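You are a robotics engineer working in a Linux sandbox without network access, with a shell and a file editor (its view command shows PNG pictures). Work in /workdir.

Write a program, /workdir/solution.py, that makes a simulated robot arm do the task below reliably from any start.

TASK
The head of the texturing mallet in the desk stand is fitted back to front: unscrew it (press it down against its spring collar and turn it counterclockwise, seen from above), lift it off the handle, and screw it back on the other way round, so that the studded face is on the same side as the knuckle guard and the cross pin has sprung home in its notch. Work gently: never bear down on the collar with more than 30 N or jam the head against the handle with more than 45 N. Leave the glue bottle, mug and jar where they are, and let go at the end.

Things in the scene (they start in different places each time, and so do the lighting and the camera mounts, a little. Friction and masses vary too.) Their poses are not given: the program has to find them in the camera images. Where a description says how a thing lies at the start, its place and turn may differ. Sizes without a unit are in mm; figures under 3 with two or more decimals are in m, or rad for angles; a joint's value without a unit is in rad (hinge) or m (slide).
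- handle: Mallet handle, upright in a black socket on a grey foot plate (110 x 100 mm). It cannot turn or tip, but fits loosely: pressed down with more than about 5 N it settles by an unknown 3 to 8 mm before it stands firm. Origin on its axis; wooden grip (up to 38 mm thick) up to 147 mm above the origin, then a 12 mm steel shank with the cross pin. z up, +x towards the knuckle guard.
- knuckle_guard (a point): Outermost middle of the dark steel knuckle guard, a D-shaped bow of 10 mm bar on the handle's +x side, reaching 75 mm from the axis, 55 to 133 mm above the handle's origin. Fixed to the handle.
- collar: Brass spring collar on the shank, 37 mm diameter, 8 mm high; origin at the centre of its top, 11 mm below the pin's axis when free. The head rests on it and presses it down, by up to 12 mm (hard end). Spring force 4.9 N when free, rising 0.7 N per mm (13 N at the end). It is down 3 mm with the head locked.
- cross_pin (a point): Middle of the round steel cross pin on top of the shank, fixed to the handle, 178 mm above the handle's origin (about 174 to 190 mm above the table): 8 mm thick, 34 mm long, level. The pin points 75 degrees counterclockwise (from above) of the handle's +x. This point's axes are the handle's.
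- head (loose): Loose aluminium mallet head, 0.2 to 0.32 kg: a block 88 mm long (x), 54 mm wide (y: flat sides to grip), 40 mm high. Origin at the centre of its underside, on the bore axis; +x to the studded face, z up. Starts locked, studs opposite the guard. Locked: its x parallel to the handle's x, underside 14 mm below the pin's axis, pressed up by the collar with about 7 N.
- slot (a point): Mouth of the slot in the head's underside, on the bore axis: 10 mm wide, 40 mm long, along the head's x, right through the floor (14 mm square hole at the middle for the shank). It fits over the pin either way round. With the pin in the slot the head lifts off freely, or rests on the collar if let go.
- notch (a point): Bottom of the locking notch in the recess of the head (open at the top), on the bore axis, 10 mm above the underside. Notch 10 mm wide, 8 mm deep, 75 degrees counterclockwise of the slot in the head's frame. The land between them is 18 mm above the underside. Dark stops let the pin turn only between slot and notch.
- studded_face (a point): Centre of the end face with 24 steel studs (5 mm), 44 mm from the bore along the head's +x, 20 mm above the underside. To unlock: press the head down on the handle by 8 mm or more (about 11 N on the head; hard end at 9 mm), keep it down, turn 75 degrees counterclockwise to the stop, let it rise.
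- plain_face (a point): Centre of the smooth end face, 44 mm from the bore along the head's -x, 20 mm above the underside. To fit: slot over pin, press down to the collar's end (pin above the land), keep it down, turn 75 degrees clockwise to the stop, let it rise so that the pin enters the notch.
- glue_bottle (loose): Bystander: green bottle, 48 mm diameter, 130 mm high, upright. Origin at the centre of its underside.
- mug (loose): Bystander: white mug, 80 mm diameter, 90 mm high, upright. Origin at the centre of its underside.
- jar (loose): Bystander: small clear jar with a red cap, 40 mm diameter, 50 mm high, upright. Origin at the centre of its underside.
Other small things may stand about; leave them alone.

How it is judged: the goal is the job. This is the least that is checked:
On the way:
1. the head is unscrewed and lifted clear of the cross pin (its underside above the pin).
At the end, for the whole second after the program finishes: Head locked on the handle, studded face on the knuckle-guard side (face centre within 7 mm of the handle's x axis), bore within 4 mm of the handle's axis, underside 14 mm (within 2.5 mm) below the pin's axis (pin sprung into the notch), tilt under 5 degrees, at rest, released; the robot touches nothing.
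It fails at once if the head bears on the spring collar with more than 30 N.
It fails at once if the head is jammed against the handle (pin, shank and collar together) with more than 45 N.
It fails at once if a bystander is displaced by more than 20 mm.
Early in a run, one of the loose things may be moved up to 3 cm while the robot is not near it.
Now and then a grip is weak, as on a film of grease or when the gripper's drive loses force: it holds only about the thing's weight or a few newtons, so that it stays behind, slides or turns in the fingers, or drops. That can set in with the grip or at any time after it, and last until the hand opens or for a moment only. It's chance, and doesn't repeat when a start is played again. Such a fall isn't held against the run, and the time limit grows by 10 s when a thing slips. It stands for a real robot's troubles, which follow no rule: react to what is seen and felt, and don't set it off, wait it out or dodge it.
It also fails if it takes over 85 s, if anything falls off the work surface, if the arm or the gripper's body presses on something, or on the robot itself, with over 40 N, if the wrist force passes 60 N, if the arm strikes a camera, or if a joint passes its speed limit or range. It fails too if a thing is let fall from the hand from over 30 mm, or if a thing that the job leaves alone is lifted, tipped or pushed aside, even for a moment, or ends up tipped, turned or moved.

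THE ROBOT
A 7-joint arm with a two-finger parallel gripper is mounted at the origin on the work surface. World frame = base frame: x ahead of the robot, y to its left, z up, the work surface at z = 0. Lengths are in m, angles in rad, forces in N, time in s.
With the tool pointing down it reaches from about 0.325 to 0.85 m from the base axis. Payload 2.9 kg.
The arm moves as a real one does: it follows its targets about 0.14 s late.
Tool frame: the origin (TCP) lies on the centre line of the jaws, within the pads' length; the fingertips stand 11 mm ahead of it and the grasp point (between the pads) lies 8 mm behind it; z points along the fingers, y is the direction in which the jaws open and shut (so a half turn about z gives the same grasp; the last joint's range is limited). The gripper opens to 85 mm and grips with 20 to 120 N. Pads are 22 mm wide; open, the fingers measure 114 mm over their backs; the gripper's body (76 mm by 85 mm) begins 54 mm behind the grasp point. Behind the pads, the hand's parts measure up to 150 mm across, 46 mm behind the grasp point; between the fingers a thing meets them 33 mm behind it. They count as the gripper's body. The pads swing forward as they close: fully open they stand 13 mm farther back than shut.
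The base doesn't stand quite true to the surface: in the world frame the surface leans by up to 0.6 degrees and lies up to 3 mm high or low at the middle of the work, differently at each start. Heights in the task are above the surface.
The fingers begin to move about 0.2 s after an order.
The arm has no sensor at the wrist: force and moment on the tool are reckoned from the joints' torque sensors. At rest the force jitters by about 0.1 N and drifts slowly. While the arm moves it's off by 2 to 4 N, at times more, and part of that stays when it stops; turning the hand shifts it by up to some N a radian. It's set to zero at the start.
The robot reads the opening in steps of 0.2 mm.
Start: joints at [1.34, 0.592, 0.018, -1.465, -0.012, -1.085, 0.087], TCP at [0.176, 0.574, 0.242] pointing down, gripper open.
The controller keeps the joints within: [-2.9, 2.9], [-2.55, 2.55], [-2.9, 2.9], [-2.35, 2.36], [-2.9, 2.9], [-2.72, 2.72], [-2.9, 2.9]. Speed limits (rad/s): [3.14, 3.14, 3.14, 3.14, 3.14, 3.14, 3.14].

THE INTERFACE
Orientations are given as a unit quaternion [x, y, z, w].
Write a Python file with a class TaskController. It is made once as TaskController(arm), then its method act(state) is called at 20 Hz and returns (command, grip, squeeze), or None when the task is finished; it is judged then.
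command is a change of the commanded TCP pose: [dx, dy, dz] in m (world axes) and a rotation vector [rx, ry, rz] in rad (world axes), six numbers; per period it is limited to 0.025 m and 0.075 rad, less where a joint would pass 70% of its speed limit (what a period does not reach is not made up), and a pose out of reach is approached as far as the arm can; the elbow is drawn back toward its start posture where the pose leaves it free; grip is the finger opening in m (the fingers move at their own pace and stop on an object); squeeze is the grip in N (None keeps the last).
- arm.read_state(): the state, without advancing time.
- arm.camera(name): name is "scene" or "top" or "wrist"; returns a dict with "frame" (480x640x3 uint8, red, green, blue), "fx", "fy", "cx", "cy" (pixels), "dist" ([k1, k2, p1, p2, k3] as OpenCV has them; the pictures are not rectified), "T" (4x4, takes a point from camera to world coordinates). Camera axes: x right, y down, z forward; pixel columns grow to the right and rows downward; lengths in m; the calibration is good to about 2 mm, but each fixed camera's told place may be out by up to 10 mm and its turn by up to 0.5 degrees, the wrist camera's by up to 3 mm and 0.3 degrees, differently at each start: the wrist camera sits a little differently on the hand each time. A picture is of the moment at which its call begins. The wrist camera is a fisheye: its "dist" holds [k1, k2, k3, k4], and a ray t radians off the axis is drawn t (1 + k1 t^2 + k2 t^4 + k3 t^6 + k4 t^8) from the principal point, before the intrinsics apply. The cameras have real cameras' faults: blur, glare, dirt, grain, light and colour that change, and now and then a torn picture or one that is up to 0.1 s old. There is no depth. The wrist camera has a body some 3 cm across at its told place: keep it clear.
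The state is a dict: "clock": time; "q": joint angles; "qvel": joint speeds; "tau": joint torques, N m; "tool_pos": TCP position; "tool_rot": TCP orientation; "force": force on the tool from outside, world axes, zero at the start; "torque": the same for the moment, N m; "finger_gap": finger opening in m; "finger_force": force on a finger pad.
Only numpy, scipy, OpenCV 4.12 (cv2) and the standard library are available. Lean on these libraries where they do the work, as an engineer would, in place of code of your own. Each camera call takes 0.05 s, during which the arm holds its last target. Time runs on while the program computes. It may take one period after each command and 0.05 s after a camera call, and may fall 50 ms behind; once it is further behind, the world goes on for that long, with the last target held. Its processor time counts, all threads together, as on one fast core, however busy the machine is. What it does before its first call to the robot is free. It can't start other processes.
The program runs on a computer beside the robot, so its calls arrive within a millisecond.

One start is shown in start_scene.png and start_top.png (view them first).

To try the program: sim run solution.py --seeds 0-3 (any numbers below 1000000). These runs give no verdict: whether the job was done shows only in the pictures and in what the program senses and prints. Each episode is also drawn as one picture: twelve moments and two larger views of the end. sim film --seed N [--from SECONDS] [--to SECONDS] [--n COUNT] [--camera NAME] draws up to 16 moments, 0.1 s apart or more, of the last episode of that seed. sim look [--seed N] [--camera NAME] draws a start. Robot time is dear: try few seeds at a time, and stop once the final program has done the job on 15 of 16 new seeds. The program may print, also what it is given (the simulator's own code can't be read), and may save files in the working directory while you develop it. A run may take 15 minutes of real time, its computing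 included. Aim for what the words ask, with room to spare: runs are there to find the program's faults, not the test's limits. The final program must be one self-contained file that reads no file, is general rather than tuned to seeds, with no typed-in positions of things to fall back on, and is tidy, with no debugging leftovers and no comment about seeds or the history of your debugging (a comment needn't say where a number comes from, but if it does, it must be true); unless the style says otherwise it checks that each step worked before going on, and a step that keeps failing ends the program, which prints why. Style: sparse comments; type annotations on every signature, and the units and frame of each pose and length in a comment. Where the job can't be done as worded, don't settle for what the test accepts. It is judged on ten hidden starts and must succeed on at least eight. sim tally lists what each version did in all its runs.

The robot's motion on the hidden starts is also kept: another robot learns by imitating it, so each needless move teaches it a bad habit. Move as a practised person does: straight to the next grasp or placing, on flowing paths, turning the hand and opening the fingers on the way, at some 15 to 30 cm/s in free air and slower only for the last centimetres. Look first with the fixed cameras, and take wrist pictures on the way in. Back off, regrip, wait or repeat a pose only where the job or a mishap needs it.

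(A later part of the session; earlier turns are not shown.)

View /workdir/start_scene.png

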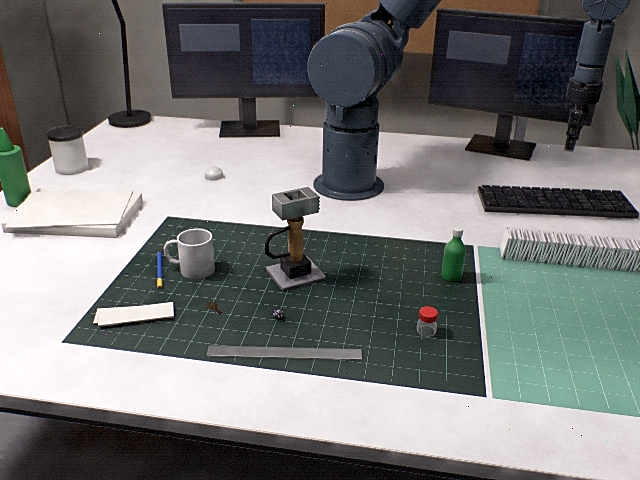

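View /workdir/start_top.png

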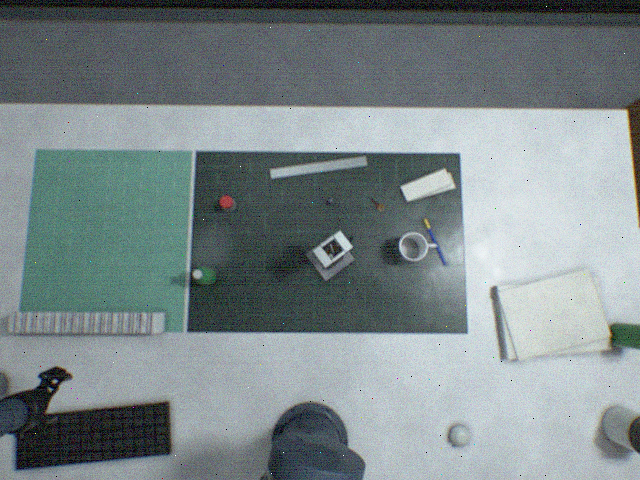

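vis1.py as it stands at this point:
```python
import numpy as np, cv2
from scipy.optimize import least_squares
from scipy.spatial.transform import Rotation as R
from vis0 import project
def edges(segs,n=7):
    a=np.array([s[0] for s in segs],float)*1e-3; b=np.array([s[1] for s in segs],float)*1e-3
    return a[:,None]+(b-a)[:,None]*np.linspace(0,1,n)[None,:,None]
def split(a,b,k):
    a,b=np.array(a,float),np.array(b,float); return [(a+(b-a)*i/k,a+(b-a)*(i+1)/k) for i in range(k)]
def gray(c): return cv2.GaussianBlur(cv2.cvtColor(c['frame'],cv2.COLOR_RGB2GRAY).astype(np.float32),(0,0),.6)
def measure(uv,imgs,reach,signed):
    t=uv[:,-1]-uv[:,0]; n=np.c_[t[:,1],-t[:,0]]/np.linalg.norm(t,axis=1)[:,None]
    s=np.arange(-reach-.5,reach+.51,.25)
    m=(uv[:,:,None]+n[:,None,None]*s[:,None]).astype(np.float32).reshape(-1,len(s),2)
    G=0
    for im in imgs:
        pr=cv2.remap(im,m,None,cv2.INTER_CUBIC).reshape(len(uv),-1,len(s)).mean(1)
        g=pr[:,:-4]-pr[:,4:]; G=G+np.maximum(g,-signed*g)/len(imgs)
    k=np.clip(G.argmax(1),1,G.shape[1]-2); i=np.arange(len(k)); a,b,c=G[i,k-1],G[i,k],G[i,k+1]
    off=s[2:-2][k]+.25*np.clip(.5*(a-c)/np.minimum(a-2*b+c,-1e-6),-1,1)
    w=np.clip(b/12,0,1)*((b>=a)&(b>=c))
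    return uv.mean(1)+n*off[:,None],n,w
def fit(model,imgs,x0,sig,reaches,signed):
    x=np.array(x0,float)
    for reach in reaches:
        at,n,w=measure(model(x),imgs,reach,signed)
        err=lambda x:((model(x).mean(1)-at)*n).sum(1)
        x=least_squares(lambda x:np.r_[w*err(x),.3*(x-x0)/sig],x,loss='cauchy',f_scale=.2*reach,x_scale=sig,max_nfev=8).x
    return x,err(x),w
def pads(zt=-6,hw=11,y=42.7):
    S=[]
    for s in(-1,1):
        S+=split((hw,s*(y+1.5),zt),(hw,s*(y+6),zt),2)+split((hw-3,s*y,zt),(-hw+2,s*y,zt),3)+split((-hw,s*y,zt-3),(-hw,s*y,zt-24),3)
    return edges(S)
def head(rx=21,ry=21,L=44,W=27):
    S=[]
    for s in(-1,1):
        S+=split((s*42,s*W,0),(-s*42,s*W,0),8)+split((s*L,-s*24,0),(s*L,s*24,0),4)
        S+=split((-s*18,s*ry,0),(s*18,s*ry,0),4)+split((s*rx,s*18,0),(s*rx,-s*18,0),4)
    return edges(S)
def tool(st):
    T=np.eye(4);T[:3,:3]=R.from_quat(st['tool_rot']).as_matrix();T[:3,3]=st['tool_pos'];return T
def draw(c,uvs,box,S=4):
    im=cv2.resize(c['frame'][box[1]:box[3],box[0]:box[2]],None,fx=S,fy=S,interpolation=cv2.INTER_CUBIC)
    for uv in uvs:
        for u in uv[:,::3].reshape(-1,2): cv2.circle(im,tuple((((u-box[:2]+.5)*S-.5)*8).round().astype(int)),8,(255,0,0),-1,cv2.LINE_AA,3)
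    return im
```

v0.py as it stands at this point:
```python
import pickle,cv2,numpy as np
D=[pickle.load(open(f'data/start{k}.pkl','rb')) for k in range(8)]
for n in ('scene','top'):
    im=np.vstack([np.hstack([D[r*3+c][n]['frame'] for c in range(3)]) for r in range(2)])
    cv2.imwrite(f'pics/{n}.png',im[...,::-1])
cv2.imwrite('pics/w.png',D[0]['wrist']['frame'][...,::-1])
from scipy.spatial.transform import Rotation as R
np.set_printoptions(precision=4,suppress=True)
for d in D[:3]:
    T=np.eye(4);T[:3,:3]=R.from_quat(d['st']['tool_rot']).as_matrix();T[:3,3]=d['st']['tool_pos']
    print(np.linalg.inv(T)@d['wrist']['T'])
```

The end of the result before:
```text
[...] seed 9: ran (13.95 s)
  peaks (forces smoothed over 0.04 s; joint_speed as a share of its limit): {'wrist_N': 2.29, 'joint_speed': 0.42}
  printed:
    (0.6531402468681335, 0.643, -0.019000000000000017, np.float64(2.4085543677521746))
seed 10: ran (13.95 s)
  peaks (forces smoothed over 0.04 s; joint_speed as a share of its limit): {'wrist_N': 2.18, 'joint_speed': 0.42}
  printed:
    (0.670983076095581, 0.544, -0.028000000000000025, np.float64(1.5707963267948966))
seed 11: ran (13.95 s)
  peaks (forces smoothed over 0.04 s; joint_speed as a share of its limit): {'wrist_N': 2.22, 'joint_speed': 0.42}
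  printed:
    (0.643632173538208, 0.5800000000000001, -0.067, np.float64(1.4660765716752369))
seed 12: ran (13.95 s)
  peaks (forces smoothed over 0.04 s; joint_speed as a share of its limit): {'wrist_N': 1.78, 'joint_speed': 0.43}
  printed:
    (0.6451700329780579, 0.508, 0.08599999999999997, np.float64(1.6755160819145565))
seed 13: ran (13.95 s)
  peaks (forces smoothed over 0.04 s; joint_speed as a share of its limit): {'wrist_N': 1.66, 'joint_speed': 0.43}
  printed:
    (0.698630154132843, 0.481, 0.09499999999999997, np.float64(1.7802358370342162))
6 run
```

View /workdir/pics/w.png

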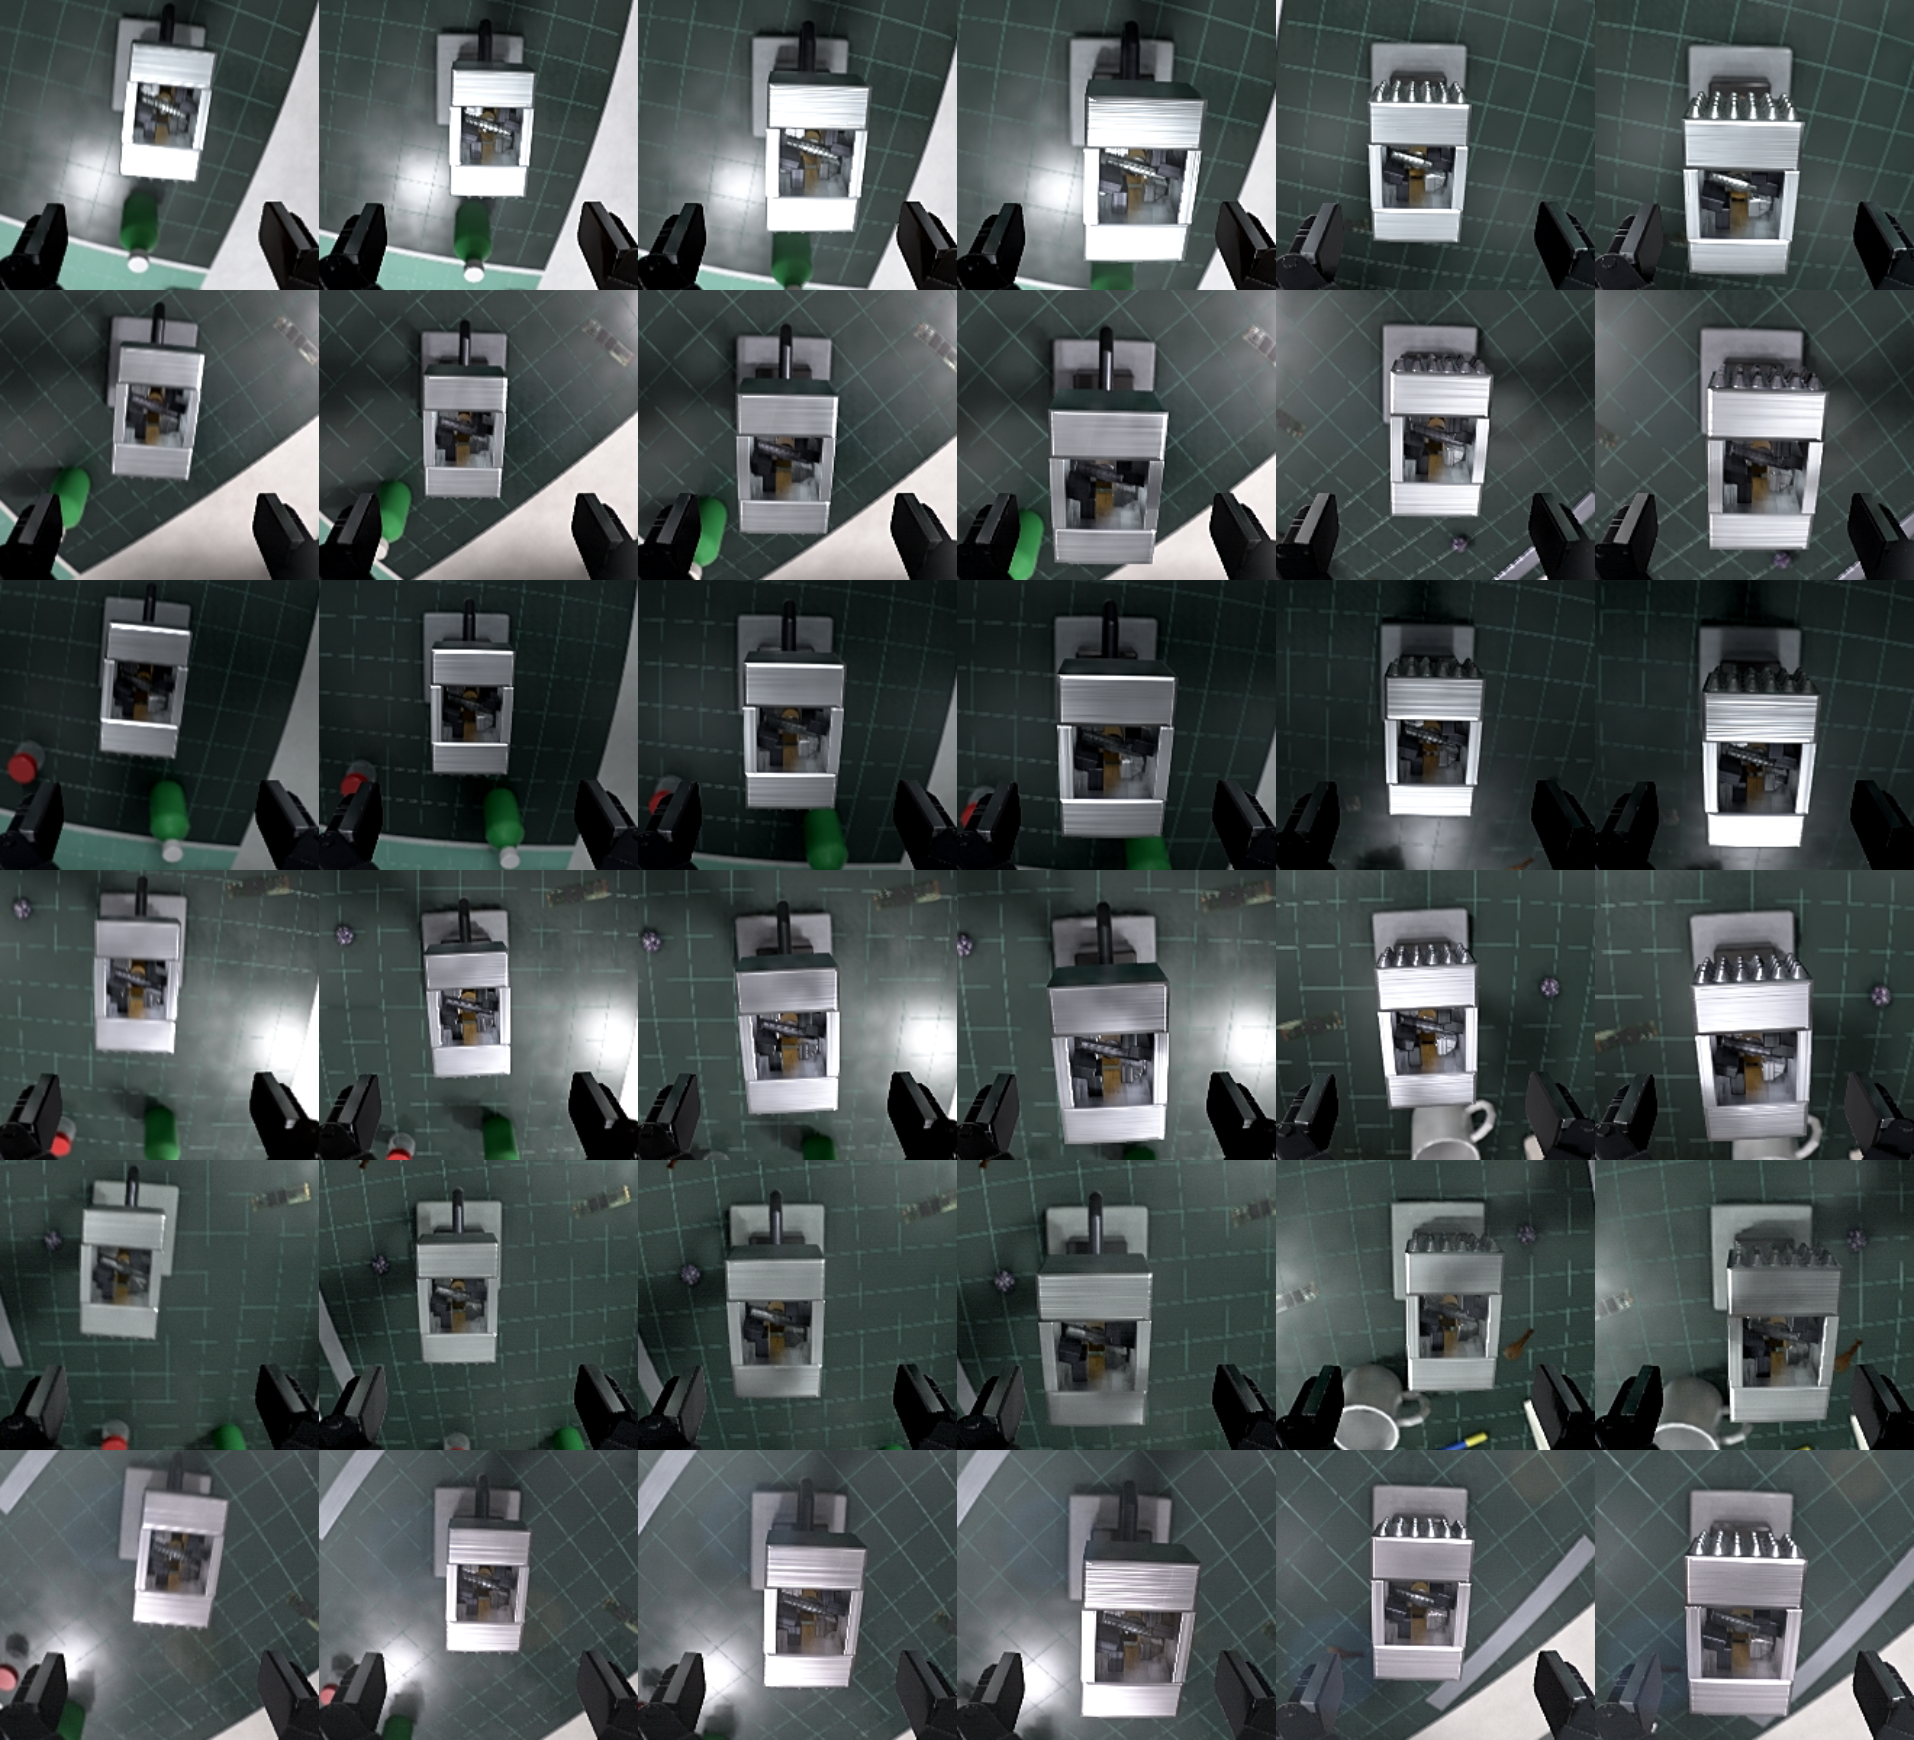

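```bash
cd /workdir; cat >> vis1.py <<'E'
def gray(c): return cv2.GaussianBlur(60*np.log(cv2.cvtColor(c['frame'],cv2.COLOR_RGB2GRAY).astype(np.float32)+20),(0,0),.6)
def search(c,img,centre,half,yaws,zs,res):
    n=int((half+.05)/res); g=np.arange(-n,n+1)*res; X,Y=np.meshgrid(g,g); best=(-1,)
    k=int(.048/res); gg=np.arange(-k,k+1)*res; U,V=np.meshgrid(gg,gg)
    cov=lambda a,b:np.clip((a-abs(U))/res+.5,0,1)*np.clip((b-abs(V))/res+.5,0,1)
    face=(cov(.0435,.0265)-cov(.0205,.0205)).astype(np.float32)
    sob=lambda a:np.dstack([cv2.Sobel(a,-1,1,0),cv2.Sobel(a,-1,0,1)])/4
    T=sob(face); T/=abs(T).sum()
    for z in zs:
        for yaw in yaws:
            cs,sn=np.cos(yaw),np.sin(yaw)
            P=np.dstack([centre[0]+cs*X-sn*Y,centre[1]+sn*X+cs*Y,np.full_like(X,z)])
            G=sob(cv2.remap(img,project(c,P).astype(np.float32),None,cv2.INTER_LINEAR))
            G/=np.linalg.norm(G,axis=2,keepdims=True)+8
            _,m,_,l=cv2.minMaxLoc(cv2.matchTemplate(G,T,cv2.TM_CCORR))
            if m>best[0]: best=(m,np.r_[P[l[1]+k,l[0]+k],yaw])
    return best
def pads(zt=-6,z2=-6,hw=10,y=42.7,y3=42.7):
    S=[]
    for s in(-1,1):
        S+=split((11,s*45,zt),(11,s*49,zt),2)+split((7,s*y,z2),(-8,s*y,z2),3)+split((-hw,s*y3,-10),(-hw,s*y3,-30),3)
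    return edges(S)
E
cat > a11.py <<'E'
import pickle,glob,time
from vis1 import *
np.set_printoptions(precision=2,suppress=True,linewidth=220)
M=[];E=[]
PP=(-6,-6,9.75,42.1,42.1)
for fn in sorted(glob.glob('data/p3_*')):
    log,pics=pickle.load(open(fn,'rb')); b=pics[0]['b']; pics=pics[1:]
    c=dict(pics[-1]); c['T']=np.linalg.inv(tool(c['st']))@c['T']; P=pads(*PP); G=[gray(p) for p in pics[:10]]
    model=lambda x:project(c,P-x)
    dx,e,w=fit(model,G,np.zeros(3),np.full(3,.003),(6,3,2),1); print(fn,dx*1e3,e,w.min()); M.append((c,measure(model(dx),G,2,1)))
    EE=[]
    for p in pics[-9:]:
        c=dict(p); c['T']=c['T'].copy(); c['T'][:3,3]+=tool(c['st'])[:3,:3]@dx; g=gray(c); t0=time.time()
        m,x0=search(c,g,b[1:3],.03,b[3]+np.radians([-4,0,4]),[.208],.0015); t1=time.time()
        H=head(20.5,20.5,43.5,26.5)
        model=lambda x:project(c,H@R.from_euler('z',x[3]).as_matrix().T+x[:3])
        x,e,w=fit(model,[g],x0,np.array([.01,.01,.01,.1]),(4,3,2),0)
        print('  ',p['tag'],round(m,2),(x0[:3]-x[:3])*1e3,x[:3]*1e3,np.degrees(x[3]).round(2),'inl',((abs(e)<.7)*w).mean().round(2),round(t1-t0,3),round(time.time()-t1,3),'d',((x[:3]-c['st']['tool_pos'])*1e3).round())
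        if p['tag']!='go': EE.append((c,measure(model(x),[g],2,0),x))
    E.append(EE)
pickle.dump((M,E),open('data/meas.pkl','wb'))
E
python3 a11.py
```

```text
data/p3_0.481_0.095.pkl [ 1.08 -0.22  0.65] [-0.01 -0.12 -0.24 -0.21 -0.12  0.64  0.61  0.61  0.38  0.45  0.3   0.27  0.04 -0.71 -0.67 -0.61] 1.0
   go 0.71 [  1.17 -14.37 -17.56] [471.12  99.85 225.56] 103.0 inl 0.04 0.006 0.009 d [  83. -139.  -58.]
   go 0.69 [ 1.84  4.35 -5.92] [470.14  82.59 213.92] 99.0 inl 0.19 0.005 0.009 d [  47. -104.  -78.]
   go 0.66 [ 2.36 -2.04  0.82] [469.31  90.46 207.18] 105.51 inl 0.1 0.004 0.01 d [ 18. -52. -90.]
   go 0.71 [ -0.64  -1.45 -17.18] [472.31  89.87 225.18] 100.3 inl 0.18 0.005 0.01 d [  1. -18. -75.]
   a 0.7 [ -0.84   1.22 -16.66] [472.5   87.2  224.66] 100.43 inl 0.17 0.004 0.009 d [ -8.  -8. -76.]
   a 0.66 [ -1.18   2.35 -13.48] [472.85  86.06 221.48] 100.17 inl 0.18 0.004 0.008 d [ -8.  -9. -36.]
   a 0.64 [-0.59 -0.73  1.58] [471.94  90.61 206.42] 100.98 inl 0.17 0.005 0.01 d [ -9.  -4. -22.]
   b 0.69 [ 1.92  0.85 -3.45] [470.06  86.1  211.45] 100.74 inl 0.28 0.004 0.008 d [-11.  -9. -49.]
   b 0.68 [ 1.18  0.62 -4.23] [470.8   86.33 212.23] 100.2 inl 0.23 0.004 0.009 d [ -9.  -8. -17.]
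data/p3_0.496_0.056.pkl [1.5  2.3  0.05] [-0.11 -0.22 -0.39 -0.35 -0.07  0.59  0.55  0.56  1.08  1.12  0.23  0.21  0.1  -0.27 -0.24 -0.23] 1.0
   go 0.71 [-1.16  6.84 -0.18] [494.81  53.29 208.18] 137.56 inl 0.05 0.004 0.008 d [  97. -158.  -74.]
   go 0.69 [ -2.79  -6.53 -18.72] [497.45  67.77 226.72] 141.36 inl 0.05 0.004 0.01 d [ 63. -86. -64.]
   go 0.66 [-2.28 -0.34  2.68] [496.94  61.58 205.32] 137.1 inl 0.17 0.005 0.007 d [ 33. -44. -91.]
   go 0.63 [ 4.41 -5.38 10.28] [489.14  67.63 197.72] 137.49 inl 0.26 0.004 0.01 d [   4.   -4. -101.]
   a 0.64 [-0.33 -2.   -3.24] [494.88  65.36 211.24] 137.1 inl 0.36 0.004 0.009 d [  1.   9. -89.]
   a 0.62 [-1.39 -2.68 -2.93] [494.94  64.92 210.93] 137.09 inl 0.27 0.004 0.009 d [ -1.   9. -47.]
   a 0.54 [ 1.32 -0.16 -2.07] [492.23  62.4  210.07] 136.51 inl 0.29 0.004 0.009 d [ -4.   6. -19.]
   b 0.71 [-1.32 -1.   -3.39] [496.98  63.35 211.39] 137.25 inl 0.2 0.004 0.008 d [  1.   7. -49.]
   b 0.71 [ 0.72 -2.47 -2.55] [494.94  64.83 210.55] 136.51 inl 0.18 0.004 0.008 d [  1.   9. -19.]
data/p3_0.508_0.086.pkl [0.29 1.56 0.88] [-0.04 -0.17 -0.29 -0.24 -0.12  0.4   0.44  0.59  0.16  0.23  0.23  0.16  0.03 -0.81 -0.9  -0.91] 1.0
   go 0.71 [1.59 7.97 3.18] [507.04  72.06 204.82] 95.2 inl 0.09 0.004 0.009 d [  99. -162.  -81.]
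   go 0.73 [4.34 4.84 4.25] [504.29  75.19 203.75] 94.39 inl 0.24 0.004 0.008 d [  59. -104.  -89.]
   go 0.75 [ 3.95 -3.51  0.99] [506.17  83.7  207.01] 95.13 inl 0.3 0.004 0.009 d [ 31. -50. -90.]
   go 0.74 [ 3.92 -3.33  1.51] [506.2   83.52 206.49] 95.52 inl 0.33 0.004 0.008 d [  9. -15. -95.]
   a 0.7 [ 2.56 -3.45  1.7 ] [506.06  83.48 206.3 ] 95.33 inl 0.4 0.004 0.008 d [ -1.  -3. -94.]
   a 0.72 [ 2.41 -2.99  1.15] [506.22  83.03 206.85] 95.1 inl 0.42 0.004 0.009 d [ -1.  -3. -50.]
   a 0.75 [ 2.28 -2.53  0.87] [506.34  82.56 207.13] 95.37 inl 0.35 0.004 0.009 d [ -1.  -3. -22.]
   b 0.76 [1.41 2.64 0.39] [506.9   80.37 207.61] 92.87 inl 0.32 0.004 0.008 d [ -1.  -6. -53.]
   b 0.76 [0.97 2.28 0.12] [507.35  80.74 207.88] 96.12 inl 0.19 0.004 0.01 d [  1.  -5. -22.]
data/p3_0.544_-0.028.pkl [ 3.    3.19 -1.97] [-0.06 -0.08 -0.26 -0.28 -0.2   0.39  0.36  0.34  0.27  0.19  0.19  0.17  0.04 -0.98 -1.02 -1.12] 1.0
   go 0.65 [  5.5  -14.07 -27.47] [540.31 -18.31 235.47] 92.33 inl 0.14 0.004 0.01 d [ 107. -173.  -50.]
   go 0.63 [-3.58  0.29  5.5 ] [549.29 -31.17 202.5 ] 99.15 inl 0.05 0.004 0.009 d [  75. -118.  -90.]
   go 0.6 [-3.42  1.61 10.03] [548.91 -29.5  197.97] 96.93 inl 0.1 0.004 0.009 d [  42.  -57. -101.]
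   go 0.58 [-1.78 -5.12  1.91] [545.67 -21.38 206.09] 91.9 inl 0.23 0.004 0.01 d [ 14. -12. -95.]
   a 0.65 [ -0.75  -0.04 -10.41] [544.65 -26.46 218.41] 96.66 inl 0.18 0.004 0.01 d [  1.   1. -82.]
   a 0.62 [ -0.1    3.84 -15.3 ] [543.89 -28.85 223.3 ] 94.41 inl 0.28 0.004 0.01 d [  0.  -1. -34.]
   a 0.56 [ 1.76  1.24 -5.18] [542.03 -26.25 213.18] 94.18 inl 0.23 0.004 0.01 d [ -2.   2. -16.]
   b 0.72 [-1.27 -2.95 -7.6 ] [545.37 -26.55 215.6 ] 95.28 inl 0.11 0.004 0.01 d [  1.   1. -45.]
   b 0.68 [ 1.9  -4.75 -9.18] [542.21 -24.74 217.18] 92.77 inl 0.19 0.004 0.008 d [  0.   3. -12.]
data/p3_0.580_-0.067.pkl [ 3.23  0.37 -1.39] [-0.31 -0.06 -0.22 -0.21 -0.14  0.58  0.68  0.68  0.91  0.93  0.29  0.32  0.12 -0.35 -0.31 -0.33] 1.0
   go 0.6 [-4.57  9.6   6.68] [593.68 -76.04 201.32] 83.91 inl 0.22 0.005 0.009 d [ 136. -203.  -84.]
   go 0.74 [-3.48  0.25  5.64] [593.93 -68.35 202.36] 85.15 inl 0.15 0.005 0.009 d [  91. -124.  -90.]
   go 0.71 [-3.11 -3.27 -3.56] [593.7  -63.33 211.56] 84.4 inl 0.08 0.004 0.01 d [ 54. -55. -87.]
   go 0.69 [-4.85 -3.87  1.03] [595.45 -62.74 206.97] 82.07 inl 0.11 0.005 0.01 d [ 30. -15. -95.]
   a 0.73 [-0.7  -0.13 -7.81] [591.3  -66.48 215.81] 89.79 inl 0.15 0.004 0.009 d [ 12.   0. -84.]
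   a 0.71 [-2.82 -2.9   0.77] [593.26 -65.19 207.23] 84.33 inl 0.16 0.004 0.009 d [ 14.   2. -50.]
   a 0.67 [-0.77  0.63 -5.84] [591.21 -68.72 213.84] 79.4 inl 0.07 0.004 0.008 d [ 11.  -2. -15.]
   b 0.68 [-0.   -1.28 -5.09] [590.6  -65.33 213.09] 80.3 inl 0.16 0.004 0.01 d [ 11.   1. -47.]
   b 0.67 [-1.79  4.82  4.34] [592.39 -71.43 203.66] 84.87 inl 0.27 0.004 0.009 d [ 15.  -5. -26.]
data/p3_0.643_-0.019.pkl [0.78 0.03 0.2 ] [-0.14 -0.1  -0.27 -0.26 -0.14  0.42  0.42  0.48  0.43  0.26  0.42  0.48  0.07 -0.39 -0.33 -0.31] 0.86938363
   go 0.54 [-2.17  8.29  3.65] [638.65 -35.66 204.35] 127.14 inl 0.04 0.004 0.009 d [ 137. -196.  -81.]
   go 0.64 [-0.57 -0.77  0.3 ] [637.55 -24.92 207.7 ] 143.6 inl 0.01 0.004 0.008 d [  84. -114.  -85.]
   go 0.67 [ 2.87  2.91 21.95] [632.99 -27.59 186.05] 145.91 inl 0.05 0.004 0.011 d [  37.  -64. -112.]
   go 0.69 [-1.41  4.12 -2.95] [636.89 -28.29 210.95] 135.64 inl 0.17 0.004 0.008 d [  9. -28. -88.]
   a 0.7 [ 2.03  0.9  -6.95] [633.45 -25.07 214.95] 136.66 inl 0.2 0.005 0.009 d [ -8.  -6. -85.]
   a 0.7 [ -5.08   3.13 -10.13] [640.56 -27.3  218.13] 134.94 inl 0.13 0.004 0.008 d [ -2.  -8. -40.]
   a 0.69 [-0.09 -0.39 -5.29] [634.53 -22.71 213.29] 136.64 inl 0.22 0.004 0.009 d [ -8.  -4. -16.]
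   b 0.64 [-0.55  2.24 -2.71] [635.3  -25.92 210.71] 135.96 inl 0.29 0.004 0.01 d [ -8.  -7. -49.]
   b 0.61 [-2.27 -0.55 -2.63] [637.76 -23.62 210.63] 135.83 inl 0.29 0.004 0.009 d [ -3.  -5. -18.]
```

```bash
cd /workdir; sed -i 's/g=pr\[:,:-4\]-pr\[:,4:\]/g=pr[:,4:]-pr[:,:-4]/' vis1.py; python3 a11.py; cat > a12.py <<'E'
import pickle
from vis1 import *
np.set_printoptions(precision=2,suppress=True,linewidth=220)
M,E=pickle.load(open('data/meas.pkl','rb'))
def head2(g):
    S=[]
    rx,ry,L,W,W2=g
    for s in(-1,1):
        for a,b in split((s*42,s,0),(-s*42,s,0),8):
            w=W if abs(a[0]+b[0])<42 else W2; S.append((a*[1,w,1],b*[1,w,1]))
        S+=split((s*L,-s*24,0),(s*L,s*24,0),4)+split((-s*18,s*ry,0),(s*18,s*ry,0),4)+split((s*rx,s*18,0),(s*rx,-s*18,0),4)
    return edges(S)
def f(v,parts=False):
    P=pads(*v[:5]); H=head2(v[5:10]); out=[];ph=[]
    for i in range(len(M)):
        dx=v[10+7*i:13+7*i]*1e-3; x=E[i][0][2]+v[13+7*i:17+7*i]*1e-3
        c,(at,n,w)=M[i]; out+=[w*((project(c,P-dx).mean(1)-at)*n).sum(1)*2,dx*100]
        for p,(at,n,w),_ in E[i]:
            p=dict(p); T=tool(p['st']); p['T']=T@c['T']; p['T'][:3,3]+=T[:3,:3]@dx
            e=w*((project(p,H@R.from_euler('z',x[3]).as_matrix().T+x[:3]).mean(1)-at)*n).sum(1); out.append(e); ph.append(e)
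    return ph if parts else np.concatenate(out)
r=least_squares(f,np.r_[-6,-6,9.75,42.1,42.1,20.5,20.5,43.5,26.5,26.5,np.zeros(7*len(M))],loss='cauchy',f_scale=.4,max_nfev=25)
print(r.x[:10]);print(r.x[10:].reshape(-1,7)); ph=np.array(f(r.x,1)).reshape(len(M),5,40)
print(np.median(ph[:,:3],(0,1)));print(np.median(ph[:,3:],(0,1)));print(np.median(abs(ph),(0,1)))
E
python3 a12.py
```

```text
data/p3_0.481_0.095.pkl [ 1.08 -0.22  0.65] [-0.01 -0.12 -0.24 -0.21 -0.12  0.64  0.61  0.61  0.38  0.45  0.3   0.27  0.04 -0.71 -0.67 -0.61] 1.0
   go 0.71 [-0.04 -3.31 -3.86] [472.32  88.79 211.86] 100.13 inl 0.55 0.005 0.012 d [  84. -150.  -72.]
   go 0.69 [-0.08 -1.29 -4.57] [472.06  88.23 212.57] 101.28 inl 0.72 0.005 0.009 d [ 49. -98. -79.]
   go 0.66 [-0.13  0.57 -1.84] [471.8   87.84 209.84] 99.77 inl 0.79 0.005 0.011 d [ 21. -54. -87.]
   go 0.71 [-0.85  1.7  -6.4 ] [472.51  86.72 214.4 ] 100.76 inl 0.68 0.005 0.012 d [  1. -21. -85.]
   a 0.7 [-0.18  1.46 -4.79] [471.84  86.95 212.79] 100.62 inl 0.68 0.005 0.011 d [ -9.  -8. -87.]
   a 0.66 [-0.15  1.45 -4.15] [471.81  86.96 212.15] 100.03 inl 0.65 0.005 0.011 d [ -9.  -8. -45.]
   a 0.64 [-0.72  3.44 -4.69] [472.07  86.44 212.69] 100.42 inl 0.6 0.005 0.012 d [ -9.  -9. -16.]
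   b 0.69 [ 0.05 -1.47 -1.88] [471.92  88.41 209.88] 100.72 inl 0.68 0.005 0.012 d [ -9.  -7. -50.]
   b 0.68 [-0.14 -1.35 -2.41] [472.12  88.3  210.41] 99.77 inl 0.6 0.005 0.011 d [ -7.  -6. -19.]
data/p3_0.496_0.056.pkl [1.5  2.3  0.05] [-0.11 -0.22 -0.39 -0.35 -0.07  0.59  0.55  0.56  1.08  1.12  0.23  0.21  0.1  -0.27 -0.24 -0.23] 1.0
   go 0.71 [ 1.1  -1.95 -4.15] [492.56  62.08 212.15] 136.45 inl 0.43 0.005 0.011 d [  94. -150.  -70.]
   go 0.69 [-0.68 -2.19 -3.65] [495.35  63.43 211.65] 137.02 inl 0.56 0.005 0.012 d [ 61. -91. -79.]
   go 0.66 [-0.37 -0.89 -4.12] [495.03  62.13 212.12] 136.25 inl 0.59 0.005 0.01 d [ 31. -44. -84.]
   go 0.63 [-1.83  0.2  -4.84] [495.38  62.04 212.84] 136.72 inl 0.71 0.005 0.011 d [ 10. -10. -86.]
   a 0.64 [-0.71  1.24 -4.89] [495.26  62.12 212.89] 136.93 inl 0.7 0.005 0.009 d [  1.   6. -87.]
   a 0.62 [-1.93  0.39 -4.63] [495.48  61.86 212.63] 136.8 inl 0.62 0.005 0.011 d [ -0.   6. -45.]
   a 0.54 [-2.28  0.61 -4.67] [495.83  61.63 212.67] 136.79 inl 0.55 0.005 0.012 d [ -0.   6. -16.]
   b 0.71 [ 0.73 -0.02 -0.55] [494.94  62.37 208.55] 136.76 inl 0.62 0.005 0.01 d [ -1.   6. -52.]
   b 0.71 [ 0.6   0.24 -1.11] [495.07  62.11 209.11] 136.73 inl 0.62 0.005 0.01 d [  1.   6. -20.]
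data/p3_0.508_0.086.pkl [0.29 1.56 0.88] [-0.04 -0.17 -0.29 -0.24 -0.12  0.4   0.44  0.59  0.16  0.23  0.23  0.16  0.03 -0.81 -0.9  -0.91] 1.0
   go 0.71 [-1.46  4.47  4.46] [510.09  75.56 203.54] 93.69 inl 0.55 0.005 0.011 d [ 102. -158.  -83.]
   go 0.73 [  0.92  -2.01 -10.21] [507.71  82.05 218.21] 94.73 inl 0.6 0.005 0.011 d [ 63. -97. -74.]
   go 0.75 [ 0.68  0.48 -3.47] [509.44  79.71 211.47] 94.79 inl 0.5 0.005 0.012 d [ 34. -54. -86.]
   go 0.74 [ 0.91 -0.12 -2.83] [509.21  80.31 210.83] 94.98 inl 0.6 0.005 0.01 d [ 12. -18. -90.]
   a 0.7 [-0.68 -0.44 -2.13] [509.31  80.47 210.13] 95.48 inl 0.67 0.005 0.011 d [  2.  -6. -90.]
   a 0.72 [-0.48 -0.05 -2.59] [509.11  80.09 210.59] 94.95 inl 0.52 0.004 0.012 d [  2.  -6. -46.]
   a 0.75 [-0.27 -0.43  1.03] [508.9   80.46 206.97] 95.85 inl 0.62 0.005 0.012 d [  1.  -6. -22.]
   b 0.76 [-0.63  0.76  1.11] [508.94  82.26 206.89] 93.92 inl 0.6 0.005 0.011 d [  1.  -4. -53.]
   b 0.76 [-0.46  0.78  0.51] [508.77  82.24 207.49] 93.29 inl 0.65 0.005 0.011 d [  3.  -3. -22.]
data/p3_0.544_-0.028.pkl [ 3.    3.19 -1.97] [-0.06 -0.08 -0.26 -0.28 -0.2   0.39  0.36  0.34  0.27  0.19  0.19  0.17  0.04 -0.98 -1.02 -1.12] 1.0
   go 0.65 [ 0.64 -5.03 -5.97] [545.17 -27.36 213.97] 92.15 inl 0.51 0.005 0.011 d [ 112. -182.  -72.]
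   go 0.63 [ 0.5  -3.1  -7.32] [545.21 -27.79 215.32] 92.66 inl 0.54 0.005 0.01 d [  71. -115.  -77.]
   go 0.6 [ 0.35  2.03 -7.3 ] [545.14 -29.93 215.3 ] 93.28 inl 0.5 0.005 0.01 d [ 38. -57. -83.]
   go 0.58 [-0.52  2.24 -9.33] [544.41 -28.74 217.33] 93.16 inl 0.64 0.005 0.01 d [ 13. -19. -84.]
   a 0.65 [-0.66  1.9  -8.07] [544.56 -28.41 216.07] 93.15 inl 0.85 0.005 0.011 d [  1.  -1. -84.]
   a 0.62 [-0.43  3.93 -8.98] [544.22 -28.94 216.98] 92.88 inl 0.58 0.005 0.011 d [  1.  -1. -40.]
   a 0.56 [-0.34  4.59 -9.26] [544.13 -29.6  217.26] 92.92 inl 0.5 0.005 0.01 d [  0.  -2. -11.]
   b 0.72 [ 0.16 -2.83 -5.14] [543.94 -26.67 213.14] 93.68 inl 0.67 0.005 0.012 d [ -0.   1. -47.]
   b 0.68 [ 0.26 -2.77 -5.57] [543.85 -26.72 213.57] 92.45 inl 0.49 0.005 0.011 d [  2.   1. -16.]
data/p3_0.580_-0.067.pkl [ 3.23  0.37 -1.39] [-0.31 -0.06 -0.22 -0.21 -0.14  0.58  0.68  0.68  0.91  0.93  0.29  0.32  0.12 -0.35 -0.31 -0.33] 1.0
   go 0.6 [-0.54 -0.75  0.34] [589.65 -65.7  207.66] 83.92 inl 0.5 0.005 0.012 d [ 132. -193.  -78.]
   go 0.74 [ 0.12 -2.25 -2.78] [590.32 -65.85 210.78] 84.39 inl 0.59 0.005 0.009 d [  87. -121.  -81.]
   go 0.71 [-0.21  0.5  -1.78] [590.81 -67.11 209.78] 84.9 inl 0.61 0.005 0.01 d [ 51. -59. -89.]
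   go 0.69 [-0.55  0.61 -0.59] [591.15 -67.21 208.59] 84.85 inl 0.73 0.005 0.01 d [ 25. -20. -93.]
   a 0.73 [-0.1   0.49 -0.17] [590.7  -67.09 208.17] 84.71 inl 0.79 0.005 0.011 d [ 11.  -0. -92.]
   a 0.71 [-0.42 -0.24 -0.9 ] [590.86 -67.86 208.9 ] 84.63 inl 0.77 0.005 0.009 d [ 11.  -1. -48.]
   a 0.67 [-0.13 -0.61  0.62] [590.58 -67.49 207.38] 84.19 inl 0.57 0.005 0.012 d [ 11.  -1. -22.]
   b 0.68 [-0.66 -1.02 -1.01] [591.26 -65.58 209.01] 84.38 inl 0.59 0.005 0.012 d [ 11.   1. -51.]
   b 0.67 [-0.92  1.05  1.32] [591.51 -67.66 206.68] 85.14 inl 0.53 0.005 0.012 d [ 14.  -1. -23.]
data/p3_0.643_-0.019.pkl [0.78 0.03 0.2 ] [-0.14 -0.1  -0.27 -0.26 -0.14  0.42  0.42  0.48  0.43  0.26  0.42  0.48  0.07 -0.39 -0.33 -0.31] 0.86938363
   go 0.54 [ 0.96 -6.25 -6.06] [635.53 -21.12 214.06] 135.82 inl 0.31 0.005 0.01 d [ 134. -181.  -71.]
   go 0.64 [-0.28 -0.23 -1.46] [637.26 -25.46 209.46] 136.13 inl 0.44 0.005 0.012 d [  83. -114.  -84.]
   go 0.67 [-0.32 -1.39 -3.2 ] [636.18 -23.29 211.2 ] 136.12 inl 0.58 0.005 0.012 d [ 40. -59. -87.]
   go 0.69 [-0.71 -0.07 -2.86] [636.19 -24.1  210.86] 136.14 inl 0.71 0.005 0.012 d [  8. -24. -88.]
   a 0.7 [-0.77  0.19 -2.64] [636.26 -24.37 210.64] 136.0 inl 0.72 0.005 0.012 d [ -5.  -6. -89.]
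   a 0.7 [-0.5   0.36 -2.07] [635.99 -24.53 210.07] 135.33 inl 0.65 0.005 0.012 d [ -7.  -6. -48.]
   a 0.69 [-1.68  1.68 -2.24] [636.12 -24.77 210.24] 135.8 inl 0.52 0.005 0.012 d [ -7.  -6. -19.]
   b 0.64 [-0.28 -0.09 -0.49] [635.03 -23.59 208.49] 135.96 inl 0.77 0.005 0.011 d [ -8.  -5. -52.]
   b 0.61 [ 0.19 -0.48 -0.55] [635.3  -23.7  208.55] 135.61 inl 0.69 0.004 0.009 d [ -5.  -5. -20.]
[-6.36 -3.89 10.72 42.52 42.8  20.46 20.15 44.01 27.2  26.04]
[[  0.73  -0.34   1.1    0.24   1.01  -2.33  -5.43]
 [  1.71   2.18   0.48  -0.67   0.75  -3.96  -4.42]
 [ -0.02   1.45   1.26  -0.46   1.07  -4.22 -12.43]
 [  2.66   3.1   -1.57  -0.53   1.27  -2.92   0.24]
 [  3.36   0.26  -0.99   0.31   0.29  -2.07  -3.07]
 [  0.59  -0.03   0.4   -0.77   0.58  -2.21  -1.12]]
[ 0.    0.   -0.05  0.07  0.06  0.    0.62  0.52  0.15 -0.07  0.01 -0.11  0.11  0.15  0.22 -0.02 -1.1  -0.54  0.08  0.2   0.7   0.88  0.11  0.05 -0.06 -0.06  0.    0.    0.45  0.48  0.17  0.16  0.12  0.02 -0.02  0.02
 -0.03  0.    0.24  0.22]
[-0.1   0.01  0.18  0.13  0.05 -0.02 -0.16 -0.24  0.21 -0.02 -0.06 -0.22  0.08 -0.12 -0.28 -0.13 -0.08  0.11  0.28  0.25  0.11  0.04 -0.19 -0.11 -0.   -0.06  0.94  1.06 -0.57 -0.66 -0.71 -0.86 -0.07 -0.05 -0.04 -0.44
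 -0.55 -0.6  -0.2  -0.01]
[0.29 0.32 0.17 0.15 0.18 0.14 0.42 0.44 0.27 0.32 0.28 0.34 0.14 0.19 0.29 0.15 0.84 0.52 0.39 0.33 0.6  0.66 0.19 0.12 0.11 0.1  0.72 0.56 0.51 0.53 0.32 0.44 0.18 0.23 0.17 0.24 0.26 0.2  0.33 0.22]
```

```bash
cd /workdir; cat > vision_part.py <<'E'
Array = np.ndarray
Camera = dict[str, Any]
State = dict[str, Any]
Steps = Generator[None, None, Any]

DT = 0.05


def rot_z(yaw: float) -> Array:
    return Rotation.from_rotvec([0.0, 0.0, yaw]).as_matrix()


def nearest_turn(angle: float, reference: float, period: float = np.pi) -> float:
    return reference + (angle - reference + period / 2) % period - period / 2


def project(cam: Camera, points: Array) -> Array:
    p = (points - cam["T"][:3, 3]) @ cam["T"][:3, :3]
    if len(cam["dist"]) == 4:
        radius = np.hypot(p[..., 0], p[..., 1]) + 1e-12
        t = np.arctan2(radius, p[..., 2])
        scale = t * np.polyval([*cam["dist"][::-1], 1.0], t * t) / radius
    else:
        scale = 1 / p[..., 2]
    return p[..., :2] * scale[..., None] * [cam["fx"], cam["fy"]] + [cam["cx"], cam["cy"]]


def brightness(cam: Camera) -> Array:
    gray = cv2.cvtColor(cam["frame"], cv2.COLOR_RGB2GRAY).astype(np.float32)
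    return cv2.GaussianBlur(60 * np.log(gray + 20), (0, 0), 0.6)


def edge_pieces(edges: list[tuple]) -> Array:
    pieces = []
    for start, end, count in edges:
        ends = np.linspace(start, end, count + 1) * 1e-3
        pieces += [np.linspace(a, b, 7) for a, b in zip(ends, ends[1:])]
    return np.array(pieces)


HEAD_EDGES = edge_pieces([
    (s * np.array([*a, 0]), s * np.array([*b, 0]), count) for s in (1, -1) for a, b, count in (
        ((42, 26), (23, 26), 2), ((18, 27.2), (-18, 27.2), 4), ((-23, 26), (-42, 26), 2),
        ((44, -23), (44, 23), 4), ((-17, 20.15), (17, 20.15), 4), ((20.45, 17), (20.45, -17), 4))])
PAD_EDGES = edge_pieces([
    (np.multiply(a, [1, s, 1]), np.multiply(b, [1, s, 1]), count) for s in (1, -1) for a, b, count in (
        ((11, 45, -6.4), (11, 49, -6.4), 2), ((7, 42.5, -3.9), (-8, 42.5, -3.9), 3),
        ((-10.7, 42.8, -10), (-10.7, 42.8, -30), 3))])


def find_edges(pixels: Array, images: list[Array], reach: float, signed: bool) -> tuple[Array, Array, Array]:
    along = pixels[:, -1] - pixels[:, 0]
    normal = np.c_[along[:, 1], -along[:, 0]] / np.linalg.norm(along, axis=1)[:, None]
    steps = np.arange(-reach - 0.5, reach + 0.6, 0.25)
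    grid = (pixels[:, :, None] + normal[:, None, None] * steps[:, None]).astype(np.float32)
    profiles = np.array([cv2.remap(image, grid.reshape(-1, len(steps), 2), None, cv2.INTER_CUBIC)
                         .reshape(grid.shape[:3]).mean(1) for image in images])
    slope = profiles[..., 4:] - profiles[..., :-4]
    slope = (slope if signed else abs(slope)).mean(0)
    peak = np.clip(slope.argmax(1), 1, slope.shape[1] - 2)
    a, b, c = (slope[np.arange(len(peak)), peak + k] for k in (-1, 0, 1))
    shift = steps[peak + 2] + 0.25 * np.clip(0.5 * (a - c) / np.minimum(a - 2 * b + c, -1e-6), -1, 1)
    weight = np.clip(b / 10, 0, 1) * (b >= np.maximum(a, c))
    return pixels.mean(1) + normal * shift[:, None], normal, weight


def fit_edges(model: Callable[[Array], Array], images: list[Array], guess: Array, spread: Array,
              reaches: tuple[float, ...], signed: bool) -> tuple[Array, float]:
    def misfit(x: Array) -> Array:
        return ((model(x).mean(1) - found) * normal).sum(1)

    x = guess
    for reach in reaches:
        found, normal, weight = find_edges(model(x), images, reach, signed)
        x = least_squares(lambda x: np.r_[weight * misfit(x), 0.3 * (x - guess) / spread], x,
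                          loss="cauchy", f_scale=0.2 * reach, x_scale=spread, max_nfev=8).x
    return x, float(np.mean(weight * (abs(misfit(x)) < 1.0)))


def gradients(image: Array) -> Array:
    return np.dstack([cv2.Sobel(image, -1, 1, 0), cv2.Sobel(image, -1, 0, 1)]) / 4


def square_grid(half: float, cell: float) -> Array:
    ticks = np.arange(-round(half / cell), round(half / cell) + 1) * cell
    return np.dstack([*np.meshgrid(ticks, ticks), np.zeros((len(ticks),) * 2)])


def search_head(cam: Camera, image: Array, poses: list[Array], half: float, cell: float) -> tuple[Array, float]:
    patch = abs(square_grid(0.048, cell)[..., :2])
    block, recess = (np.clip((np.array(size) - patch) / cell + 0.5, 0, 1).prod(2)
                     for size in ((0.044, 0.0265), (0.0205, 0.0205)))
    template = gradients((block - recess).astype(np.float32))
    template /= abs(template).sum()
    grid, margin = square_grid(half + 0.048, cell), len(patch) // 2
    matches = []
    for pose in poses:
        points = grid @ rot_z(pose[3]).T + pose[:3]
        slopes = gradients(cv2.remap(image, project(cam, points).astype(np.float32), None, cv2.INTER_LINEAR))
        slopes /= np.linalg.norm(slopes, axis=2, keepdims=True) + 8
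        _, score, _, (column, row) = cv2.minMaxLoc(cv2.matchTemplate(slopes, template, cv2.TM_CCORR))
        matches.append((np.r_[points[row + margin, column + margin], pose[3]], score))
    return max(matches, key=lambda match: match[1])


def fit_head(cam: Camera, image: Array, guess: Array) -> tuple[Array, float]:
    return fit_edges(lambda x: project(cam, HEAD_EDGES @ rot_z(x[3]).T + x[:3]), [image], guess,
                     np.array([0.01, 0.01, 0.01, 0.1]), (4, 2.5, 2), True)


def fuse_sightings(sightings: list[tuple[Array, Array, float]]) -> Array:
    poses, eyes, blur = (np.array(column) for column in zip(*sightings))
    rays = poses[:, :3] - eyes
    ranges = np.linalg.norm(rays, axis=1)
    rays /= ranges[:, None]

    def misfit(point: Array) -> Array:
        error = point - poses[:, :3]
        return np.hypot(np.linalg.norm(np.cross(error, rays), axis=1) / (0.002 * ranges + blur),
                        (error * rays).sum(1) / (0.02 * ranges))

    point = minimize(lambda mm: np.log1p(misfit(mm * 1e-3) ** 2 / 4).sum(), np.median(poses[-5:, :3], 0) * 1e3).x
    return np.r_[point * 1e-3, np.median(poses[-5:, 3])]
E
cat > head_part.py <<'E'
from typing import Any, Callable, Generator

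import cv2
import numpy as np
from scipy.optimize import least_squares, minimize
from scipy.spatial.transform import Rotation

E
cat head_part.py vision_part.py > vis2.py; cat > a13.py <<'E'
import pickle,glob,time
from vis2 import *
from vis1 import tool
np.set_printoptions(precision=2,suppress=True,linewidth=220)
tops=[pickle.load(open(f'data/start{k}.pkl','rb'))['top'] for k in range(8)]+[pickle.load(open(fn,'rb'))[1][0] for fn in sorted(glob.glob('data/p3_*'))]
for c in tops:
    t0=time.process_time(); im=brightness(c); ms=[search_head(c,im,[np.array([.58,0,.21,y])],.28,.004) for y in np.radians(np.arange(0,180,10))]
    t1=time.process_time()-t0
    ms.sort(key=lambda m:-m[1]); o=[m for m in ms if np.linalg.norm(m[0][:2]-ms[0][0][:2])>.04]
    print(ms[0][0]*[1e3,1e3,1e3,57.3],round(ms[0][1],2),o[0][0][:2],round(o[0][1],2),round(t1,3))
for fn in sorted(glob.glob('data/p3_*')):
    log,pics=pickle.load(open(fn,'rb')); b=pics[0]['b']; pics=pics[1:]
    c=dict(pics[-1]); c['T']=np.linalg.inv(tool(c['st']))@c['T']
    dx,q=fit_edges(lambda x:project(c,PAD_EDGES-x),[brightness(p) for p in pics[:6]],np.zeros(3),np.full(3,.003),(6,3,2),False)
    S=[];Q=[]
    for p in pics[-9:]:
        c=dict(p); c['T']=c['T'].copy(); c['T'][:3,3]+=tool(c['st'])[:3,:3]@dx; g=brightness(c)
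        x0,m=search_head(c,g,[np.r_[b[1:3],.21,b[3]+d] for d in (-.07,0,.07)],.03,.0015); x,qq=fit_head(c,g,x0); Q.append(qq)
        k=np.argmin([abs(l['clock']-p['st']['clock']) for l in log]); v=np.linalg.norm(log[k]['tool_pos']-log[k-1]['tool_pos'])/.05
        S.append((x,c['T'][:3,3],v*.005))
    t0=time.time(); a=fuse_sightings(S[:7]); t1=time.time()-t0; ab=fuse_sightings(S[4:]); d=rot_z(-b[3]+np.pi)@(a-ab)[:3]*1e3
    print(dx*1e3,round(q,2),a*[1e3,1e3,1e3,57.3],ab*[1e3,1e3,1e3,57.3],'diff(tool)',d,np.array(Q),round(t1,3))
E
python3 a13.py
```

```text
[484.18  13.96 210.   120.01] 0.69 [ 0.52 -0.24] 0.34 0.067
[564.48 -41.94 210.    80.01] 0.66 [ 0.51 -0.26] 0.4 0.058
[512.    12.   210.    90.01] 0.64 [ 0.49 -0.21] 0.39 0.063
[533.79  95.96 210.   150.01] 0.66 [ 0.46 -0.23] 0.34 0.062
[588.   112.   210.    90.01] 0.71 [ 0.56 -0.23] 0.38 0.065
[448.07  58.4  210.   110.01] 0.7 [ 0.52 -0.24] 0.35 0.065
[508.88 149.93 210.   100.01] 0.69 [ 0.53 -0.23] 0.43 0.066
[546.19 168.69 210.   100.01] 0.72 [ 0.46 -0.25] 0.37 0.065
[477.83  95.71 210.   100.01] 0.68 [ 0.5  -0.23] 0.34 0.064
[495.68  55.09 210.   140.01] 0.68 [ 0.51 -0.26] 0.37 0.066
[508.    84.   210.    90.01] 0.66 [ 0.47 -0.24] 0.31 0.065
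[544.   -28.   210.    90.01] 0.71 [ 0.54 -0.22] 0.37 0.065
[580.   -68.   210.    90.01] 0.59 [ 0.46 -0.22] 0.33 0.062
[643.96 -17.12 210.   140.01] 0.63 [ 0.51 -0.25] 0.38 0.062
[ 0.9  -0.35  0.87] 1.0 [472.08  87.89 210.54 100.2 ] [472.11  87.87 210.56 100.51] diff(tool) [-0.02 -0.02 -0.02] [0.75 0.79 0.91 1.   1.   0.94 0.88 0.95 0.8 ] 0.003
[1.57 2.24 0.38] 1.0 [494.75  62.56 210.07 136.59] [494.67  62.81 209.61 136.7 ] diff(tool) [ 0.23 -0.14  0.47] [0.6  0.67 0.71 0.87 0.84 0.79 0.82 0.7  0.75] 0.002
[-0.03  1.39  1.18] 1.0 [509.    81.18 206.77  94.58] [508.82  81.52 205.85  94.65] diff(tool) [0.36 0.15 0.92] [0.71 0.62 0.71 0.8  0.95 0.75 0.7  0.9  0.93] 0.003
[ 2.63  3.01 -1.79] 1.0 [544.28 -27.43 213.87  93.18] [544.02 -27.24 213.47  92.73] diff(tool) [0.19 0.26 0.39] [0.69 0.66 0.64 0.88 0.93 0.88 0.85 0.8  0.67] 0.003
[ 3.19  0.35 -1.05] 1.0 [590.96 -66.63 206.19  84.5 ] [590.98 -66.87 206.64  84.5 ] diff(tool) [-0.24 -0.05 -0.45] [0.68 0.68 0.81 0.87 0.87 0.92 0.89 0.82 0.76] 0.002
[ 0.65 -0.02  0.32] 1.0 [636.09 -24.12 209.72 135.71] [635.44 -23.74 208.28 135.88] diff(tool) [0.73 0.15 1.44] [0.43 0.64 0.87 1.   0.9  0.93 0.95 0.93 0.85] 0.002
```

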